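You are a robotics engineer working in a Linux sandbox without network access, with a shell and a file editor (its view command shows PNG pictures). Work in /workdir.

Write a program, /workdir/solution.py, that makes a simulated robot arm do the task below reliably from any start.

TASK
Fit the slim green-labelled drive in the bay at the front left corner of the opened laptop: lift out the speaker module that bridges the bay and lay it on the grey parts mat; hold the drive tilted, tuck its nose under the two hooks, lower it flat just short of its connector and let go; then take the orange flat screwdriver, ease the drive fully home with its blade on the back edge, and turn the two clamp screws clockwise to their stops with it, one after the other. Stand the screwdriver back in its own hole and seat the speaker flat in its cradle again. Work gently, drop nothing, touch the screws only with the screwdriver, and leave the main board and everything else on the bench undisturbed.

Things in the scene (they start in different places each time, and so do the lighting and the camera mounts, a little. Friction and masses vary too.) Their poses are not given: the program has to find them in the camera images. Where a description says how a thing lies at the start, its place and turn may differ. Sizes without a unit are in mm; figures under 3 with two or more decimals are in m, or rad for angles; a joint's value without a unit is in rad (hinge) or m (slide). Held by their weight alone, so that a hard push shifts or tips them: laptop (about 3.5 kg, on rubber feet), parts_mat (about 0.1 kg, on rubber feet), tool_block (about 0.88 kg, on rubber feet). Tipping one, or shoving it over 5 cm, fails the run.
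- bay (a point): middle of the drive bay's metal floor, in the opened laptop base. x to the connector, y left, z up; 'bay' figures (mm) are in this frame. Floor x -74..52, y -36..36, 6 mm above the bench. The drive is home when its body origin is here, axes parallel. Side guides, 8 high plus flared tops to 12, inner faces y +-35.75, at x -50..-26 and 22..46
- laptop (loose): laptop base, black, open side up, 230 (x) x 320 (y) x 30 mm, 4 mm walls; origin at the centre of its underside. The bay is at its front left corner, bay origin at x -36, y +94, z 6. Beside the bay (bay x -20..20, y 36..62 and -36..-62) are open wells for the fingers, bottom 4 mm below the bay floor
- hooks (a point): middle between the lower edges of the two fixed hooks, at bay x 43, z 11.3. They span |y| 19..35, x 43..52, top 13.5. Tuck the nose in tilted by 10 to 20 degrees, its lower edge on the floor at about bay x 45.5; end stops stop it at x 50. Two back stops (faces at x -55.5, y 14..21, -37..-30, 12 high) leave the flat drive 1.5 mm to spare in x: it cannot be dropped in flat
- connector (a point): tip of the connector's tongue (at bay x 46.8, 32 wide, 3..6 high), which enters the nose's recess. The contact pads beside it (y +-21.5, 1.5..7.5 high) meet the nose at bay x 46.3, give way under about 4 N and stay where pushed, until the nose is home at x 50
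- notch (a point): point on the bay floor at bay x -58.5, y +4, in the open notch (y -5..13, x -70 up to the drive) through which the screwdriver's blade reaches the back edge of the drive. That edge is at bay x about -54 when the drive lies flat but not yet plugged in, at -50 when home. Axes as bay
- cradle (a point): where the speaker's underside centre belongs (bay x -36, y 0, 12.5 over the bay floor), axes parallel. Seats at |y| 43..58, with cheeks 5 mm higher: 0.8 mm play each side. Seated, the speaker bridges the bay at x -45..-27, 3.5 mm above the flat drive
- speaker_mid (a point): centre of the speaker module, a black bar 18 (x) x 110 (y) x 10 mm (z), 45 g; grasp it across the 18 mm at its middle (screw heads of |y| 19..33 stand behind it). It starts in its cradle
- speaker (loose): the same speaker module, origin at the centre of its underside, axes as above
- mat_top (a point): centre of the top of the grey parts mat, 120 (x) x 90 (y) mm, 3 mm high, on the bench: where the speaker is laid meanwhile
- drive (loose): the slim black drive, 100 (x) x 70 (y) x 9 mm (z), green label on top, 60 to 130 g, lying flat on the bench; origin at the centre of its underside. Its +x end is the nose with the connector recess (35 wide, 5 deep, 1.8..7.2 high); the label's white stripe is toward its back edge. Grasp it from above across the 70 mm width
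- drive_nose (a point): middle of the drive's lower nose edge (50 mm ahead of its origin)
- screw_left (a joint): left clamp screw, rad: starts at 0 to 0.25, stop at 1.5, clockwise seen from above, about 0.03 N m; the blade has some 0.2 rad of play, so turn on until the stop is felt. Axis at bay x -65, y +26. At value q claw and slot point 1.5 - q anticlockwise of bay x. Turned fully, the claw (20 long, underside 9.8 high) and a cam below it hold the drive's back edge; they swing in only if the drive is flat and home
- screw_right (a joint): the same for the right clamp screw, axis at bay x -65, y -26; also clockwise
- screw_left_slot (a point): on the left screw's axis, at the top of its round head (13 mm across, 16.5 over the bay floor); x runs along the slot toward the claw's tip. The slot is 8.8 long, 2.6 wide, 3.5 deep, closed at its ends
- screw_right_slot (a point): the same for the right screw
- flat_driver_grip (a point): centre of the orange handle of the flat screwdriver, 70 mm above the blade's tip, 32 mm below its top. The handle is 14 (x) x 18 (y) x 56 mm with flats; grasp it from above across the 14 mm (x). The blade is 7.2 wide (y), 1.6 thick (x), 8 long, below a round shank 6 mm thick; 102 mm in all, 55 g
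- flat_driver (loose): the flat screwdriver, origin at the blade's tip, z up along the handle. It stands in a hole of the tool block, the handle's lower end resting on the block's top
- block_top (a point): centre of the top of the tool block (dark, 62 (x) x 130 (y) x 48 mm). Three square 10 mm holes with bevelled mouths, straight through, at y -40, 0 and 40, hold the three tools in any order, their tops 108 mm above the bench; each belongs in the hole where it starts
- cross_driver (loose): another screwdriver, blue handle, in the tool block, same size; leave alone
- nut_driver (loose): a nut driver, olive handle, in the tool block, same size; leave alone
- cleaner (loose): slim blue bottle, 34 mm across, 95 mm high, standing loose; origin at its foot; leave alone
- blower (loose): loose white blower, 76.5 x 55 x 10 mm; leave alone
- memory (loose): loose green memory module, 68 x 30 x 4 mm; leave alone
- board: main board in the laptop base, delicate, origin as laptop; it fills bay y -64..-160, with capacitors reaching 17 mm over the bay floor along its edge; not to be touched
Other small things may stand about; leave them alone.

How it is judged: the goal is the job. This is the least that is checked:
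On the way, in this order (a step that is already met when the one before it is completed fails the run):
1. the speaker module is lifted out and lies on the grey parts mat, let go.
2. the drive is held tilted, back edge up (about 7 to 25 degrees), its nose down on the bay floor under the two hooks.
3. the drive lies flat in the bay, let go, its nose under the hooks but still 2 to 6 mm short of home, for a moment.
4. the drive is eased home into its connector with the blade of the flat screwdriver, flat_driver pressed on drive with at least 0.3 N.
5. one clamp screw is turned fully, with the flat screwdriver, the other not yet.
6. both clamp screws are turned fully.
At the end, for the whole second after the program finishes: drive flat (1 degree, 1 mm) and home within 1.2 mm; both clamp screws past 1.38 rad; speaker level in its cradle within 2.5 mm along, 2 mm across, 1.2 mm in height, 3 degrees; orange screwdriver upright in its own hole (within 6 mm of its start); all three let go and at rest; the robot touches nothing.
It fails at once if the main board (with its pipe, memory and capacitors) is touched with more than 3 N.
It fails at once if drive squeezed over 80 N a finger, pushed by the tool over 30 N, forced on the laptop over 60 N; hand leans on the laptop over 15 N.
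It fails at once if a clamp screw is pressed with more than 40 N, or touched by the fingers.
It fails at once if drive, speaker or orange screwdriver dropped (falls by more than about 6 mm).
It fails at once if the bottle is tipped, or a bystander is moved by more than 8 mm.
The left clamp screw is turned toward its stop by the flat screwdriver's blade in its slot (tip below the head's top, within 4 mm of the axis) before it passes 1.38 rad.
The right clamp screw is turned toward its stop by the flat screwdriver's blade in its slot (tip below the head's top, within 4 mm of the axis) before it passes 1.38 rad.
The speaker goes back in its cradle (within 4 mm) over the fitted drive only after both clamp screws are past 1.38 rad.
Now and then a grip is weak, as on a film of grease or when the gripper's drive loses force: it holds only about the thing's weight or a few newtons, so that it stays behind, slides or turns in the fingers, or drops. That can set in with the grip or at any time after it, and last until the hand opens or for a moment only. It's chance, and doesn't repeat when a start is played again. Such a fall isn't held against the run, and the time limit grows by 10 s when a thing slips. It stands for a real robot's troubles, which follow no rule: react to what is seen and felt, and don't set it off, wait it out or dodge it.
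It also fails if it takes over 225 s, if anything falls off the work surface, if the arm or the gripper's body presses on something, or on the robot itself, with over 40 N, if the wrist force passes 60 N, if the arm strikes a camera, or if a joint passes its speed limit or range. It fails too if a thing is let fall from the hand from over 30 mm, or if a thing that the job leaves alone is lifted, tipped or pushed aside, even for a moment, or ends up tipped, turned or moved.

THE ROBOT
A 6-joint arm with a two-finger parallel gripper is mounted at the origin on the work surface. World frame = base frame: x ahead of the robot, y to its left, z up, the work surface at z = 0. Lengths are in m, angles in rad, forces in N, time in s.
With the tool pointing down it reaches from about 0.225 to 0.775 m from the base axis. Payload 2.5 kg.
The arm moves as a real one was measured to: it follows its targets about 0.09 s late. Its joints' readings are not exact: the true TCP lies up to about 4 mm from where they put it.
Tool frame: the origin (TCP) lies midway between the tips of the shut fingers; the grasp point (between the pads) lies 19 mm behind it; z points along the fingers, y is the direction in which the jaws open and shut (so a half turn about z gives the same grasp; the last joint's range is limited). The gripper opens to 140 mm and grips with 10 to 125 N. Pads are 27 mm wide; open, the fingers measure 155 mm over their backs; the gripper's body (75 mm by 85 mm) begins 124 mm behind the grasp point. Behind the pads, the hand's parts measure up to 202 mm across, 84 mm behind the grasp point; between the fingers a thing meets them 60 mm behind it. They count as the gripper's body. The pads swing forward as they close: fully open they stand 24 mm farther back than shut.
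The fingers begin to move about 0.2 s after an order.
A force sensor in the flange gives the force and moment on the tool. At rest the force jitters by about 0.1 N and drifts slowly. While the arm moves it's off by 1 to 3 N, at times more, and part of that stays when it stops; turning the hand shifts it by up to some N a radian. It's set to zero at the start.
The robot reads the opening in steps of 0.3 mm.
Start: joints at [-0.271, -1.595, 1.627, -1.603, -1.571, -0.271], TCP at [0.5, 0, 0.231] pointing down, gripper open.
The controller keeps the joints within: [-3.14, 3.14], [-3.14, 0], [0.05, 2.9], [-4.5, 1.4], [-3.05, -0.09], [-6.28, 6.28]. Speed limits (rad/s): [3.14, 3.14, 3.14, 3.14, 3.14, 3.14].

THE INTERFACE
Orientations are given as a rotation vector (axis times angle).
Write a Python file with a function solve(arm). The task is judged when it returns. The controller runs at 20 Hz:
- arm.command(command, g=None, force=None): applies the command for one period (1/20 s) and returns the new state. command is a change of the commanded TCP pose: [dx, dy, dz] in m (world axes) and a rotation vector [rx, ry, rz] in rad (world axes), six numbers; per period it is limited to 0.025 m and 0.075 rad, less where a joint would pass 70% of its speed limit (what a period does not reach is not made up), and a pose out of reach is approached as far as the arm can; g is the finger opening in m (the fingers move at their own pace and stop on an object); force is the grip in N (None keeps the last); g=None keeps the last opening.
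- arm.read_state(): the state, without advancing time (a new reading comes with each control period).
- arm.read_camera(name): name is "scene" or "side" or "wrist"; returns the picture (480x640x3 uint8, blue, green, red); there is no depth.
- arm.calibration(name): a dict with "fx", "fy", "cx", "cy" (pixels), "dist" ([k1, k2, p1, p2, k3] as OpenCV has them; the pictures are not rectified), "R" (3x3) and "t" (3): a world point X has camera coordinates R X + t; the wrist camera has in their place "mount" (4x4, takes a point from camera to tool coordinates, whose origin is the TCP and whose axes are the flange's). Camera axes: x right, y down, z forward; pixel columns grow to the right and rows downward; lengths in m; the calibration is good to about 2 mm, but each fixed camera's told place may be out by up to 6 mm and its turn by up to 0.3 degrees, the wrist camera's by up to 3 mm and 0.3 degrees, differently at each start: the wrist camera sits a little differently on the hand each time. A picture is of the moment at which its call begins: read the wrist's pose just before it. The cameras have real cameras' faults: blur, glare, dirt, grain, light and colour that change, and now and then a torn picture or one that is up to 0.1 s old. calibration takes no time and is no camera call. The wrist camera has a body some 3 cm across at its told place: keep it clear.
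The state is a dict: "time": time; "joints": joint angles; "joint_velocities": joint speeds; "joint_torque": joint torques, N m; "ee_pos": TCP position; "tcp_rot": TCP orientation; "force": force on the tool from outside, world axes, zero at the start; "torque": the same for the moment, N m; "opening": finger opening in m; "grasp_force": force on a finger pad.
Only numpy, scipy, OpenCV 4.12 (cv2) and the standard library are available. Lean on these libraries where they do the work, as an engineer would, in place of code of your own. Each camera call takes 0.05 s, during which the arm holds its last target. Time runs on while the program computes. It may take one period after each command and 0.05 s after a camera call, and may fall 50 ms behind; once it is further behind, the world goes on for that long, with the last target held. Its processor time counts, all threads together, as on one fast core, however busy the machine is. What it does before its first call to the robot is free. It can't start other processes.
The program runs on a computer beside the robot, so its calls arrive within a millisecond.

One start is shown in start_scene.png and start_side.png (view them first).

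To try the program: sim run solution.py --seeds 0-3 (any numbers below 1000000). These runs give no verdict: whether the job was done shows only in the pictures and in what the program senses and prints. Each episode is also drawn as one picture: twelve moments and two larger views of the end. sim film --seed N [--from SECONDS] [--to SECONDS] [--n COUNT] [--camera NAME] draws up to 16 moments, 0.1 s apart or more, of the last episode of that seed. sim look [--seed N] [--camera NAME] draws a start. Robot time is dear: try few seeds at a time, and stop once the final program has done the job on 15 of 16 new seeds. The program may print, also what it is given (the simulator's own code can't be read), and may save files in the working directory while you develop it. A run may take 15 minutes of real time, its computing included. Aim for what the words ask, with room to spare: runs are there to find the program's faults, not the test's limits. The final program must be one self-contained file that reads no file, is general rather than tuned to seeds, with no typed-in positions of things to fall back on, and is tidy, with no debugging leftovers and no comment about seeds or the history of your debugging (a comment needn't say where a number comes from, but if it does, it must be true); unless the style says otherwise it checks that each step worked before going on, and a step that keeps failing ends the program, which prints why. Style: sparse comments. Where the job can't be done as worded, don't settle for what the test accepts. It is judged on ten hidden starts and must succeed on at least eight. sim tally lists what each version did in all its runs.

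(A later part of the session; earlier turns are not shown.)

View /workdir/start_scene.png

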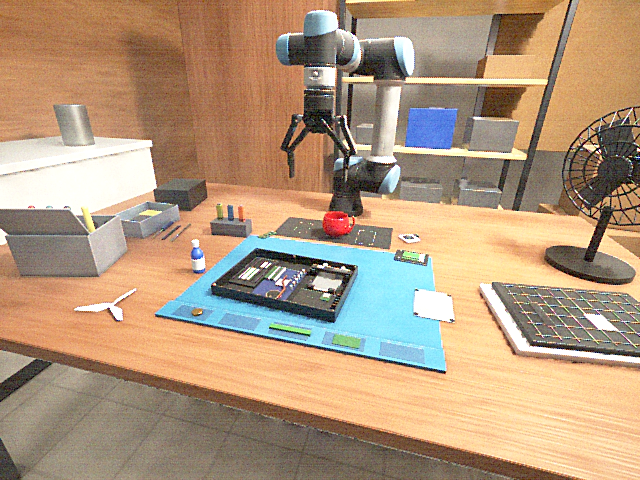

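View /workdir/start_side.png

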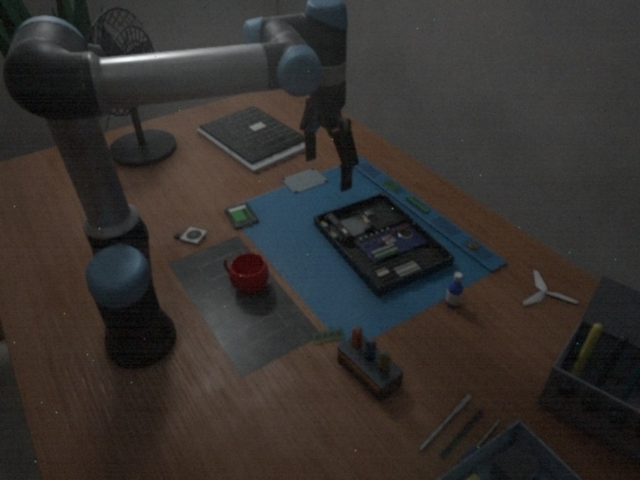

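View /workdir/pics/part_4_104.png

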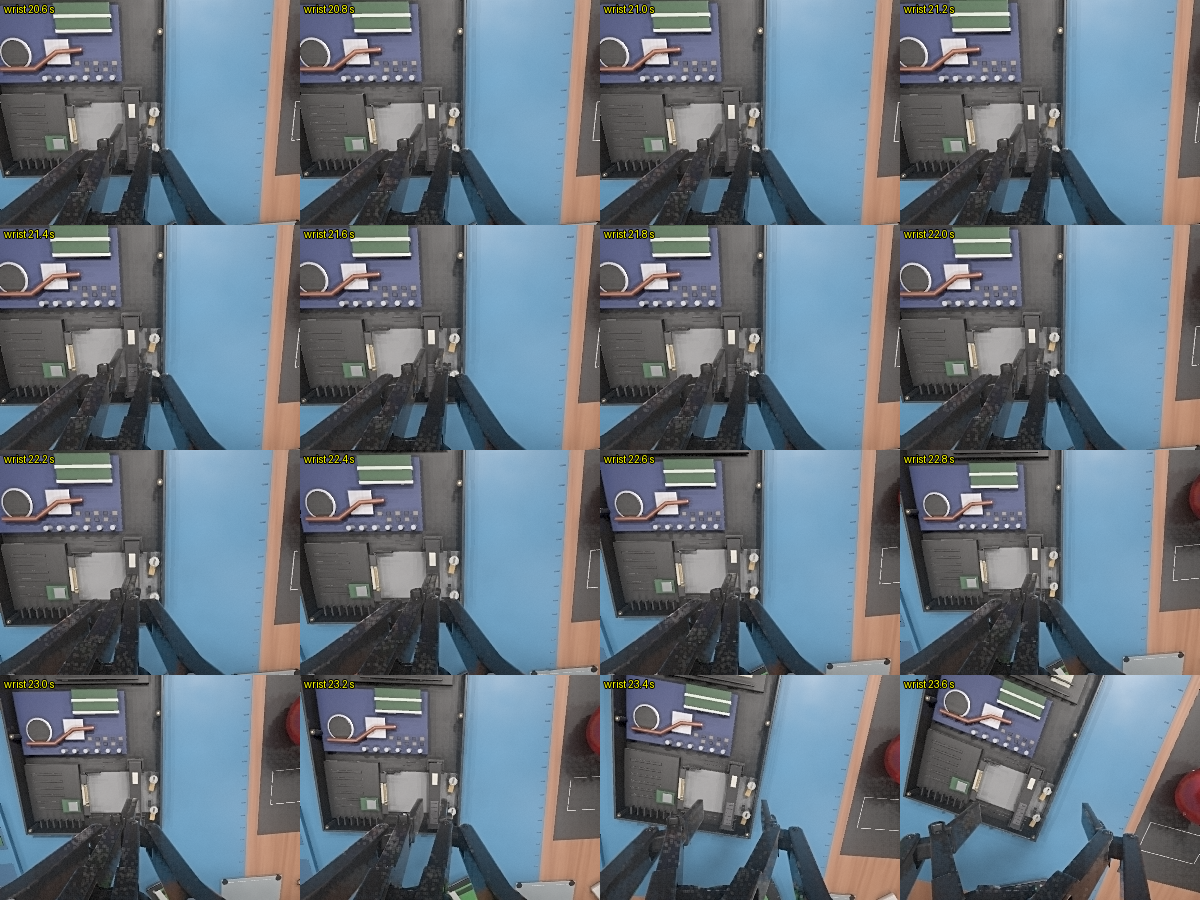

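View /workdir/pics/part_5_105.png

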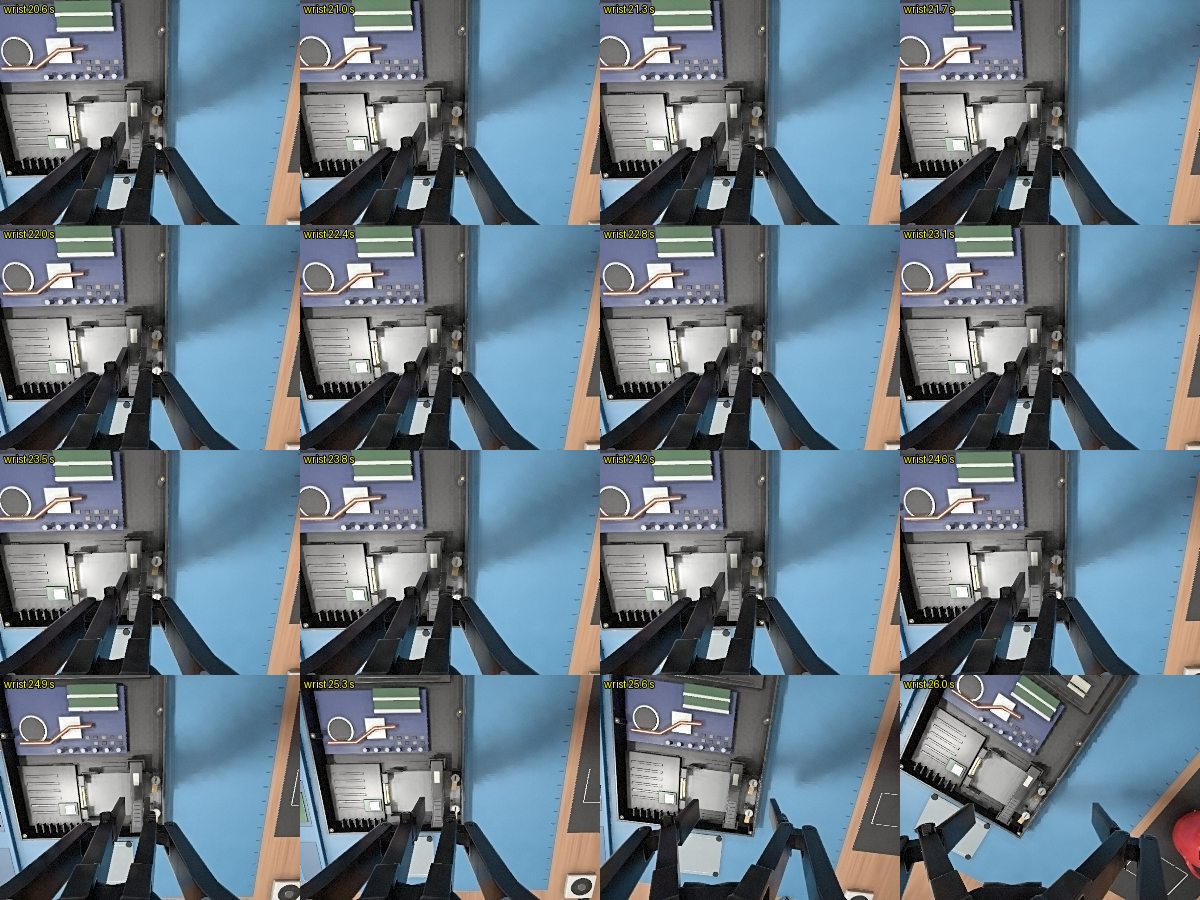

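```bash
cd /workdir; sim run solution.py --seeds 104-105 2>&1 | tail -30; sim run solution.py --seeds 108-111 2>&1 | tail -60
```

```text
seed 104: ran (124.17 s, 0.47 s of it while the program computed)
  peaks (forces smoothed over 0.04 s; joint_speed as a share of its limit): {'wrist_N': 11.57, 'joint_speed': 0.5}
  printed:
     30.0 s  laying the speaker on the mat: done
     50.4 s  laying the drive in the bay: done
     94.9 s  easing the drive home and clamping it: done
    106.8 s  standing the screwdriver back: done
    122.9 s  seating the speaker: done
seed 105: ran (120.01 s, 0.51 s of it while the program computed)
  peaks (forces smoothed over 0.04 s; joint_speed as a share of its limit): {'wrist_N': 9.07, 'joint_speed': 0.47}
  printed:
     28.5 s  laying the speaker on the mat: done
     48.7 s  laying the drive in the bay: done
     92.6 s  easing the drive home and clamping it: done
    104.9 s  standing the screwdriver back: done
    118.7 s  seating the speaker: done
seed 104 drawn, picture: /workdir/pics/film_38_104.png
seed 105 drawn, picture: /workdir/pics/film_38_105.png
2 run
seed 108: ran (135.42 s, 0.82 s of it while the program computed)
  peaks (forces smoothed over 0.04 s; joint_speed as a share of its limit): {'wrist_N': 9.08, 'joint_speed': 0.49}
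  printed:
     21.8 s  laying the speaker on the mat: the grip went weak
     41.9 s  laying the speaker on the mat: done
     63.4 s  laying the drive in the bay: done
    107.6 s  easing the drive home and clamping it: done
    119.0 s  standing the screwdriver back: done
    134.1 s  seating the speaker: done
seed 109: ran (118.08 s, 0.48 s of it while the program computed)
  peaks (forces smoothed over 0.04 s; joint_speed as a share of its limit): {'wrist_N': 8.29, 'joint_speed': 0.51}
  printed:
     28.9 s  laying the speaker on the mat: done
     46.4 s  laying the drive in the bay: done
     90.0 s  easing the drive home and clamping it: done
    101.9 s  standing the screwdriver back: done
    116.8 s  seating the speaker: done
seed 110: ran (135.67 s, 0.77 s of it while the program computed)
  peaks (forces smoothed over 0.04 s; joint_speed as a share of its limit): {'wrist_N': 11.62, 'joint_speed': 0.46}
  printed:
     25.5 s  laying the speaker on the mat: the grip went weak
     42.3 s  laying the speaker on the mat: done
     59.4 s  laying the drive in the bay: done
    106.2 s  easing the drive home and clamping it: done
    119.4 s  standing the screwdriver back: done
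    134.4 s  seating the speaker: done
seed 111: ran (123.87 s, 0.47 s of it while the program computed)
  peaks (forces smoothed over 0.04 s; joint_speed as a share of its limit): {'wrist_N': 9.79, 'joint_speed': 0.48}
  printed:
     30.4 s  laying the speaker on the mat: done
     48.4 s  laying the drive in the bay: done
     93.1 s  easing the drive home and clamping it: done
    105.2 s  standing the screwdriver back: done
    122.6 s  seating the speaker: done
seed 108 drawn, picture: /workdir/pics/film_42_108.png
seed 109 drawn, picture: /workdir/pics/film_42_109.png
seed 110 drawn, picture: /workdir/pics/film_42_110.png
seed 111 drawn, picture: /workdir/pics/film_42_111.png
4 run
```

```bash
cd /workdir; sim run solution.py --seeds 112-115 2>&1 | tail -60; sim tally | tail -30; ls pics | grep "_1[01][0-9].png"
```

```text
seed 112: ran (137.37 s, 0.77 s of it while the program computed)
  peaks (forces smoothed over 0.04 s; joint_speed as a share of its limit): {'wrist_N': 9.21, 'joint_speed': 0.46}
  printed:
     28.8 s  laying the speaker on the mat: done
     49.2 s  laying the drive in the bay: done
     94.1 s  easing the drive home and clamping it: done
    106.3 s  standing the screwdriver back: done
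    116.7 s  seating the speaker: the grip went weak
    136.1 s  seating the speaker: done
seed 113: ran (119.53 s, 0.48 s of it while the program computed)
  peaks (forces smoothed over 0.04 s; joint_speed as a share of its limit): {'wrist_N': 9.49, 'joint_speed': 0.49}
  printed:
     28.4 s  laying the speaker on the mat: done
     48.0 s  laying the drive in the bay: done
     92.4 s  easing the drive home and clamping it: done
    104.5 s  standing the screwdriver back: done
    118.2 s  seating the speaker: done
seed 114: ran (128.66 s, 0.81 s of it while the program computed)
  peaks (forces smoothed over 0.04 s; joint_speed as a share of its limit): {'wrist_N': 9.94, 'joint_speed': 0.5}
  printed:
     21.4 s  laying the speaker on the mat: it slipped out of the fingers
     38.4 s  laying the speaker on the mat: done
     56.1 s  laying the drive in the bay: done
    100.9 s  easing the drive home and clamping it: done
    113.0 s  standing the screwdriver back: done
    127.4 s  seating the speaker: done
seed 115: ran (120.77 s, 0.47 s of it while the program computed)
  peaks (forces smoothed over 0.04 s; joint_speed as a share of its limit): {'wrist_N': 14.78, 'joint_speed': 0.48}
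  printed:
     27.4 s  laying the speaker on the mat: done
     48.0 s  laying the drive in the bay: done
     92.5 s  easing the drive home and clamping it: done
    105.0 s  standing the screwdriver back: done
    119.5 s  seating the speaker: done
seed 112 drawn, picture: /workdir/pics/film_46_112.png
seed 113 drawn, picture: /workdir/pics/film_46_113.png
seed 114 drawn, picture: /workdir/pics/film_46_114.png
seed 115 drawn, picture: /workdir/pics/film_46_115.png
4 run
version 1, dev/p0.py: 1 runs, on seeds 0; peak wrist force 3 N, highest fall 0 mm, largest shift of a thing to be left alone 0 mm
version 2, dev/p1.py: 4 runs, on seeds 1-3,24; peak wrist force 4 N, highest fall 0 mm, largest shift of a thing to be left alone 0 mm
version 3, dev/run.py: 2 runs, on seeds 1-2; peak wrist force 31 N, highest fall 0 mm, largest shift of a thing to be left alone 627 mm
version 4, dev/run.py: 2 runs, on seeds 1-2; peak wrist force 10 N, highest fall 0 mm, largest shift of a thing to be left alone 0 mm
version 5, dev/run.py: 2 runs, on seeds 3-4; peak wrist force 9 N, highest fall 3 mm, largest shift of a thing to be left alone 0 mm
version 6, dev/run.py: 1 runs, on seeds 24; peak wrist force 9 N, highest fall 0 mm, largest shift of a thing to be left alone 0 mm
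version 7, dev/run.py: 4 runs, on seeds 5-8; peak wrist force 22 N, highest fall 0 mm, largest shift of a thing to be left alone 494 mm
version 8, dev/run.py: 4 runs, on seeds 5,7,9-10; peak wrist force 17 N, highest fall 0 mm, largest shift of a thing to be left alone 1 mm
version 9, dev/runi.py: 2 runs, on seeds 11-12; peak wrist force 13 N, highest fall 33 mm, largest shift of a thing to be left alone 1 mm
version 10, dev/runi.py: 2 runs, on seeds 13-14; peak wrist force 22 N, highest fall 13 mm, largest shift of a thing to be left alone 0 mm
version 11, dev/run.py: 4 runs, on seeds 15-18; peak wrist force 11 N, highest fall 0 mm, largest shift of a thing to be left alone 1 mm
version 12, solution.py as it stands: 18 runs, on seeds 100-115; peak wrist force 15 N, highest fall 0 mm, largest shift of a thing to be left alone 1 mm
film_32_100.png
film_32_101.png
film_32_102.png
film_32_103.png
film_36_104.png
film_36_105.png
film_36_106.png
film_36_107.png
film_38_104.png
film_38_105.png
film_42_108.png
film_42_109.png
film_42_110.png
film_42_111.png
film_46_112.png
film_46_113.png
film_46_114.png
film_46_115.png
part_2_104.png
part_3_105.png
part_4_104.png
part_5_105.png
```

```bash
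cd /workdir; ls -lt --time-style=full-iso pics | grep film_ | tail -32; sim tally --help 2>&1 | head; python3 - <<'E'
import cv2,numpy as np,glob
fs=[sorted(glob.glob(f'pics/film_*_{s}.png'))[0] for s in range(100,116)]
w=[];s=[]
for f in fs:
    im=cv2.imread(f); a=im[675:,:600]; b=im[675:,600:]
    a=cv2.resize(a[60:360,0:400],(400,300)); cv2.putText(a,f[-7:-4],(5,20),0,0.7,(0,255,255),2); w.append(a)
    b=cv2.resize(b,(400,300)); cv2.putText(b,f[-7:-4],(5,40),0,0.7,(0,255,255),2); s.append(b)
for n,l in (('endw',w),('ends',s)):
    cv2.imwrite(f'dev/{n}.png',np.vstack([np.hstack(l[i:i+4]) for i in range(0,16,4)]))
E
```

View /workdir/dev/endw.png

View /workdir/dev/ends.png

```text
-rw-r--r-- 1 agent agent 1921159 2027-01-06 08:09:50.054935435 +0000 film_32_103.png
-rw-r--r-- 1 agent agent 1833905 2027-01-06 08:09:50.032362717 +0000 film_32_102.png
-rw-r--r-- 1 agent agent 1544716 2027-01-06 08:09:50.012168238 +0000 film_32_101.png
-rw-r--r-- 1 agent agent 1930021 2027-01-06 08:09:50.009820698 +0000 film_32_100.png
-rw-r--r-- 1 agent agent 1905319 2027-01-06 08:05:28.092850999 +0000 film_28_18.png
-rw-r--r-- 1 agent agent 1888249 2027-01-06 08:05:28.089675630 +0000 film_28_17.png
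-rw-r--r-- 1 agent agent 1831170 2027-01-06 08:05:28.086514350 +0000 film_28_16.png
-rw-r--r-- 1 agent agent 1849875 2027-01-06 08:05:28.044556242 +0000 film_28_15.png
-rw-r--r-- 1 agent agent 1797626 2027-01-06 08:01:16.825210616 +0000 film_24_14.png
-rw-r--r-- 1 agent agent 1844641 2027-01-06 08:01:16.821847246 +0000 film_24_13.png
-rw-r--r-- 1 agent agent 1868863 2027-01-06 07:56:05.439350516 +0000 film_22_12.png
-rw-r--r-- 1 agent agent 1893099 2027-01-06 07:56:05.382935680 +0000 film_22_11.png
-rw-r--r-- 1 agent agent 1899311 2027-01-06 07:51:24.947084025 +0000 film_20_10.png
-rw-r--r-- 1 agent agent 1754422 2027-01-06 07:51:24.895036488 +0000 film_20_9.png
-rw-r--r-- 1 agent agent 1851472 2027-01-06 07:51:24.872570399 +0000 film_20_7.png
-rw-r--r-- 1 agent agent 1929616 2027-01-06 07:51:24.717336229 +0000 film_20_5.png
-rw-r--r-- 1 agent agent 1866514 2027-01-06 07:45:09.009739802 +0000 film_16_8.png
-rw-r--r-- 1 agent agent 1853694 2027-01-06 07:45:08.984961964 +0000 film_16_7.png
-rw-r--r-- 1 agent agent 1895693 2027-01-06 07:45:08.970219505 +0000 film_16_6.png
-rw-r--r-- 1 agent agent 1839415 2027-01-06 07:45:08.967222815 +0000 film_16_5.png
-rw-r--r-- 1 agent agent 1856328 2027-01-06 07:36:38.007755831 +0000 film_12_24.png
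-rw-r--r-- 1 agent agent 1844409 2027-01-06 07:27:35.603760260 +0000 film_11_4.png
-rw-r--r-- 1 agent agent 1820945 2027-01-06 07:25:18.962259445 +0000 film_10_3.png
-rw-r--r-- 1 agent agent 1875301 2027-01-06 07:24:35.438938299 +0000 film_9_2.png
-rw-r--r-- 1 agent agent 1843451 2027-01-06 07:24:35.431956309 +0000 film_9_1.png
-rw-r--r-- 1 agent agent 1824264 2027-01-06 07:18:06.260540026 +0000 film_7_2.png
-rw-r--r-- 1 agent agent 1902750 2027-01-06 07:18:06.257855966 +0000 film_7_1.png
-rw-r--r-- 1 agent agent 1800261 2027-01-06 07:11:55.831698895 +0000 film_5_24.png
-rw-r--r-- 1 agent agent 1810968 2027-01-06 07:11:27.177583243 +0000 film_4_3.png
-rw-r--r-- 1 agent agent 1842907 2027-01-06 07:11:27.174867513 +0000 film_4_2.png
-rw-r--r-- 1 agent agent 1855859 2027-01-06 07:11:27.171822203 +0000 film_4_1.png
-rw-r--r-- 1 agent agent 1745374 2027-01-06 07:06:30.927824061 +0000 film_1_0.png
usage: sim tally [-h] [program]

positional arguments:
  program

options:
  -h, --help  show this help message and exit
```

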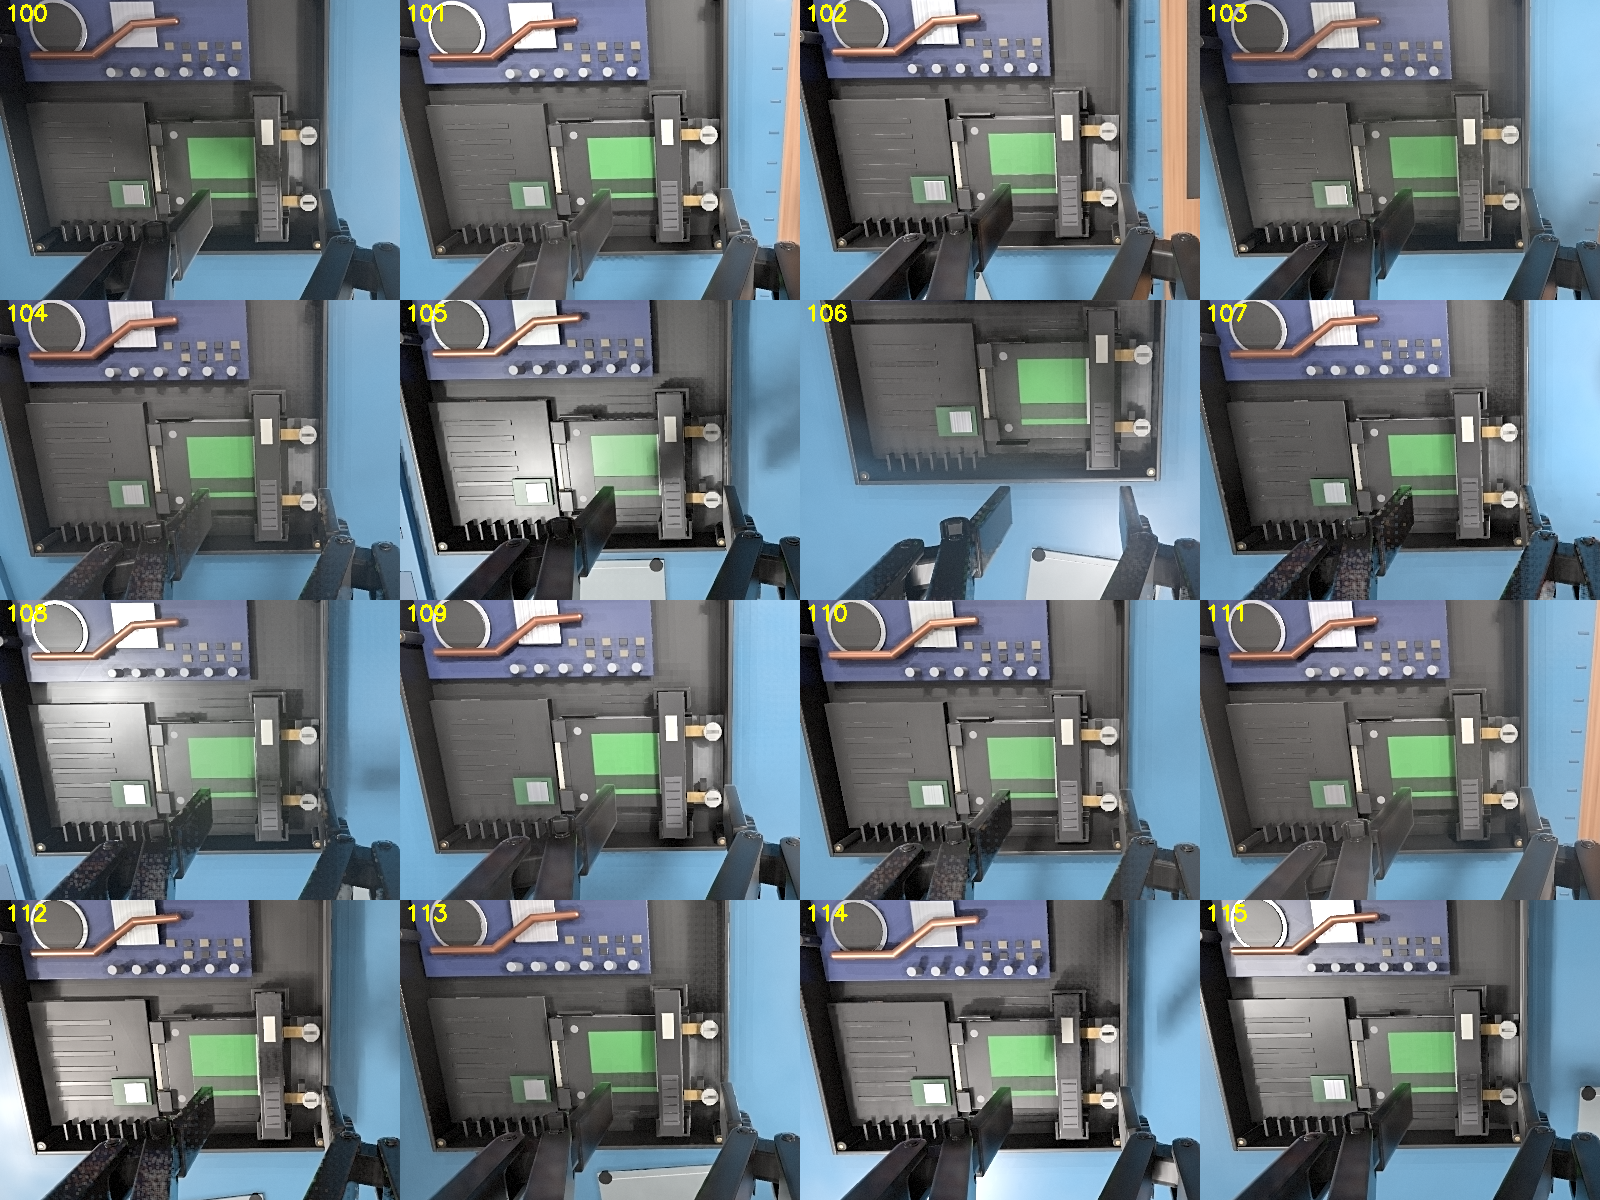

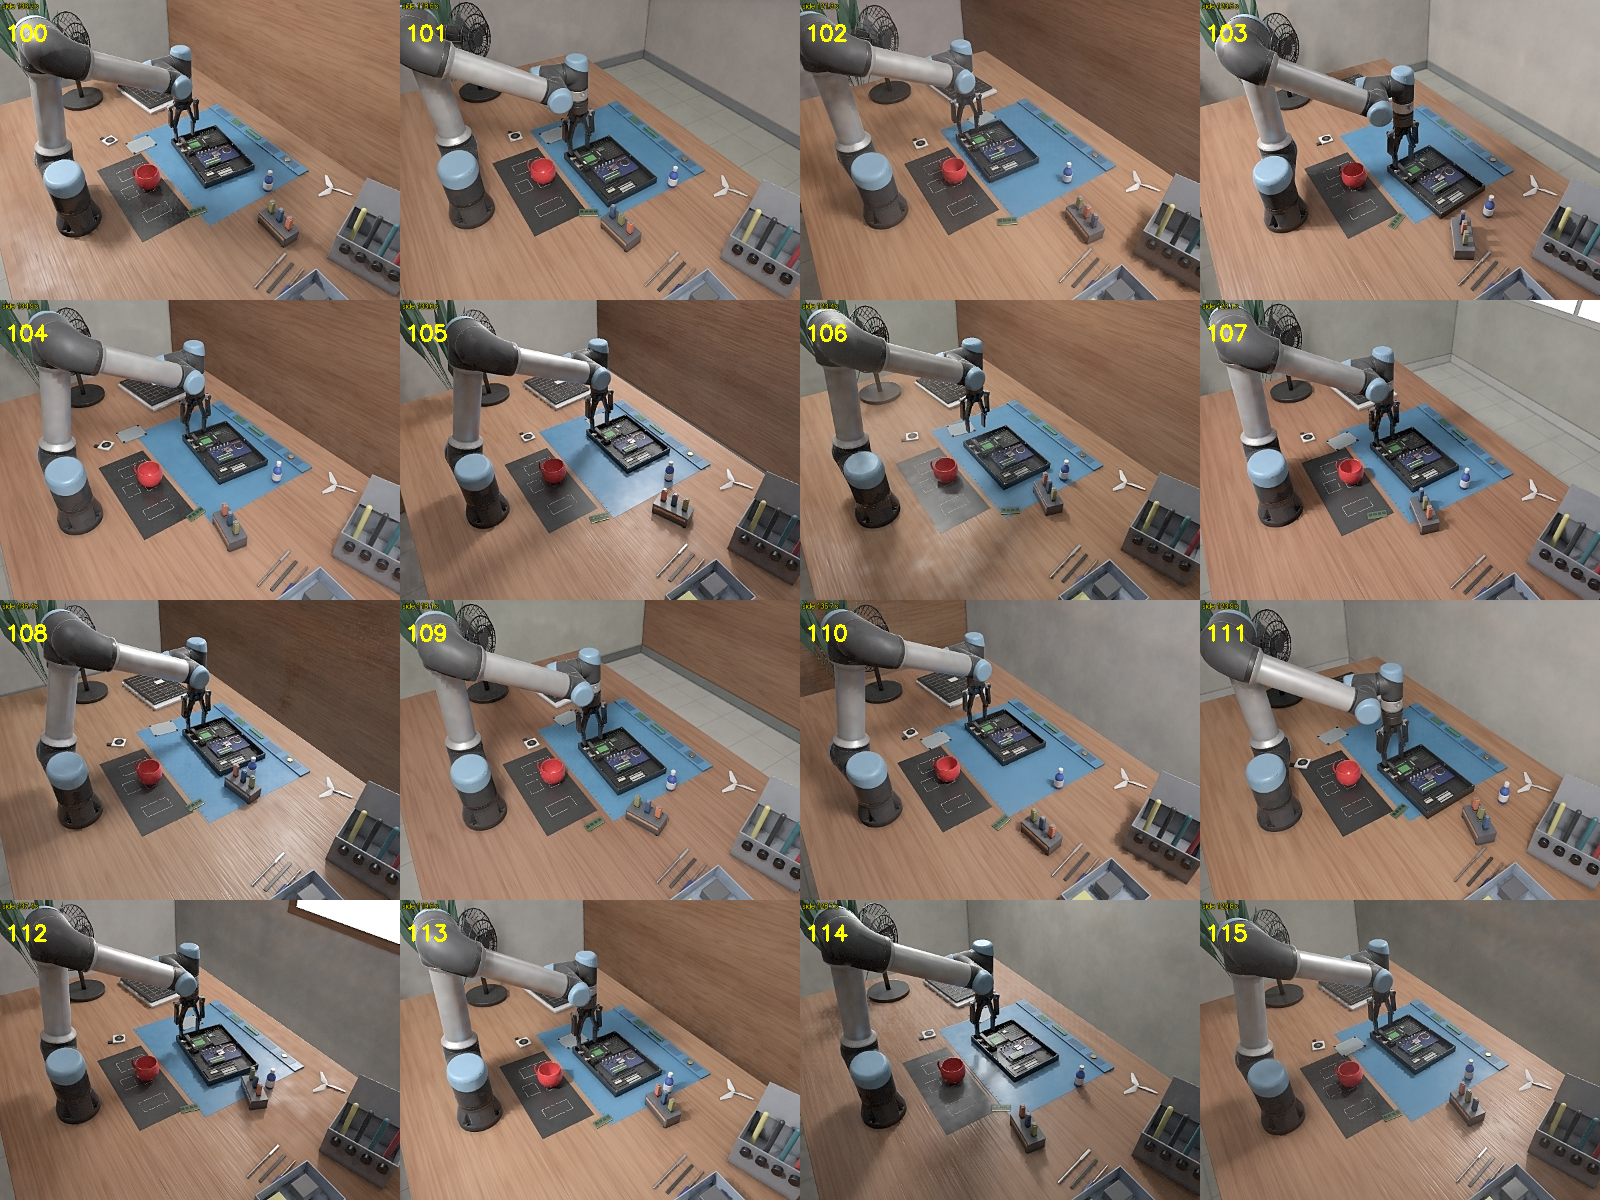

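```bash
cd /workdir; python3 - <<'E'
import cv2,numpy as np
l=[]
for f in ('7_1','7_2','16_5','16_6','16_7','16_8'):
    b=cv2.imread(f'pics/film_{f}.png')[675:,600:].copy(); cv2.putText(b,f,(5,50),0,0.9,(0,255,255),2); l.append(b)
cv2.imwrite('dev/old.png',np.vstack([np.hstack(l[:3]),np.hstack(l[3:])]))
E
md5sum solution.py; python3 -m pyflakes solution.py 2>&1 | head -5; grep -n "open(\|seed" solution.py
```

View /workdir/dev/old.png

```text
6122f1fe9ad3e0609d986c2754845259  solution.py
```

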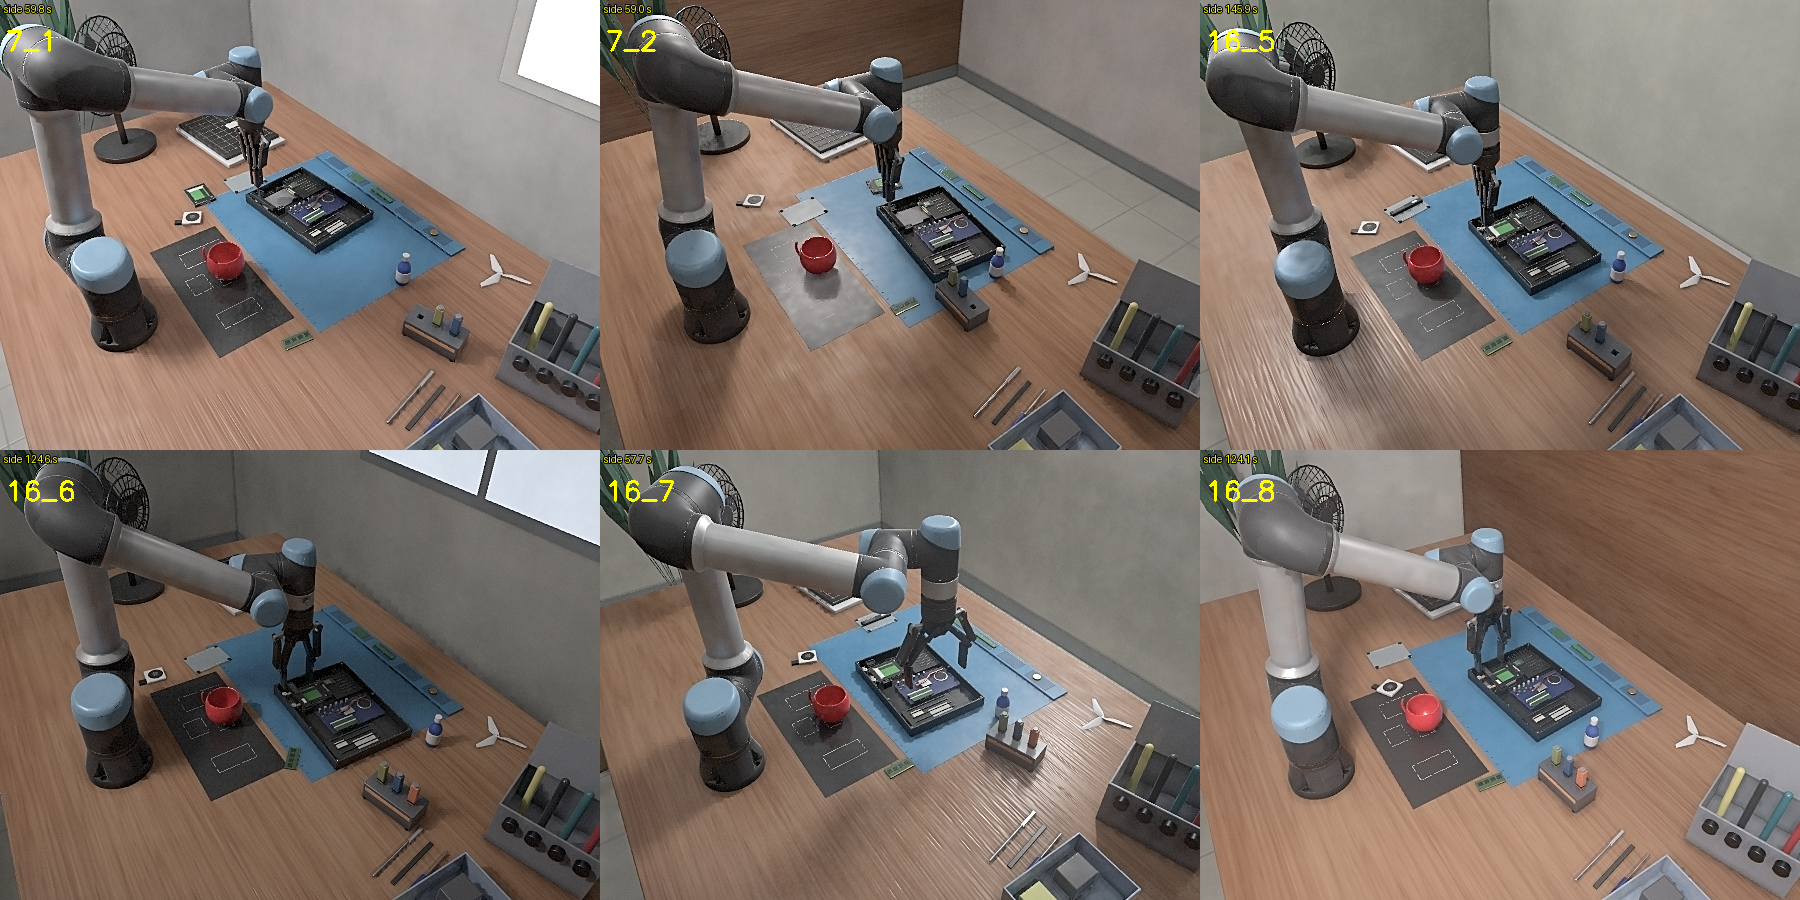

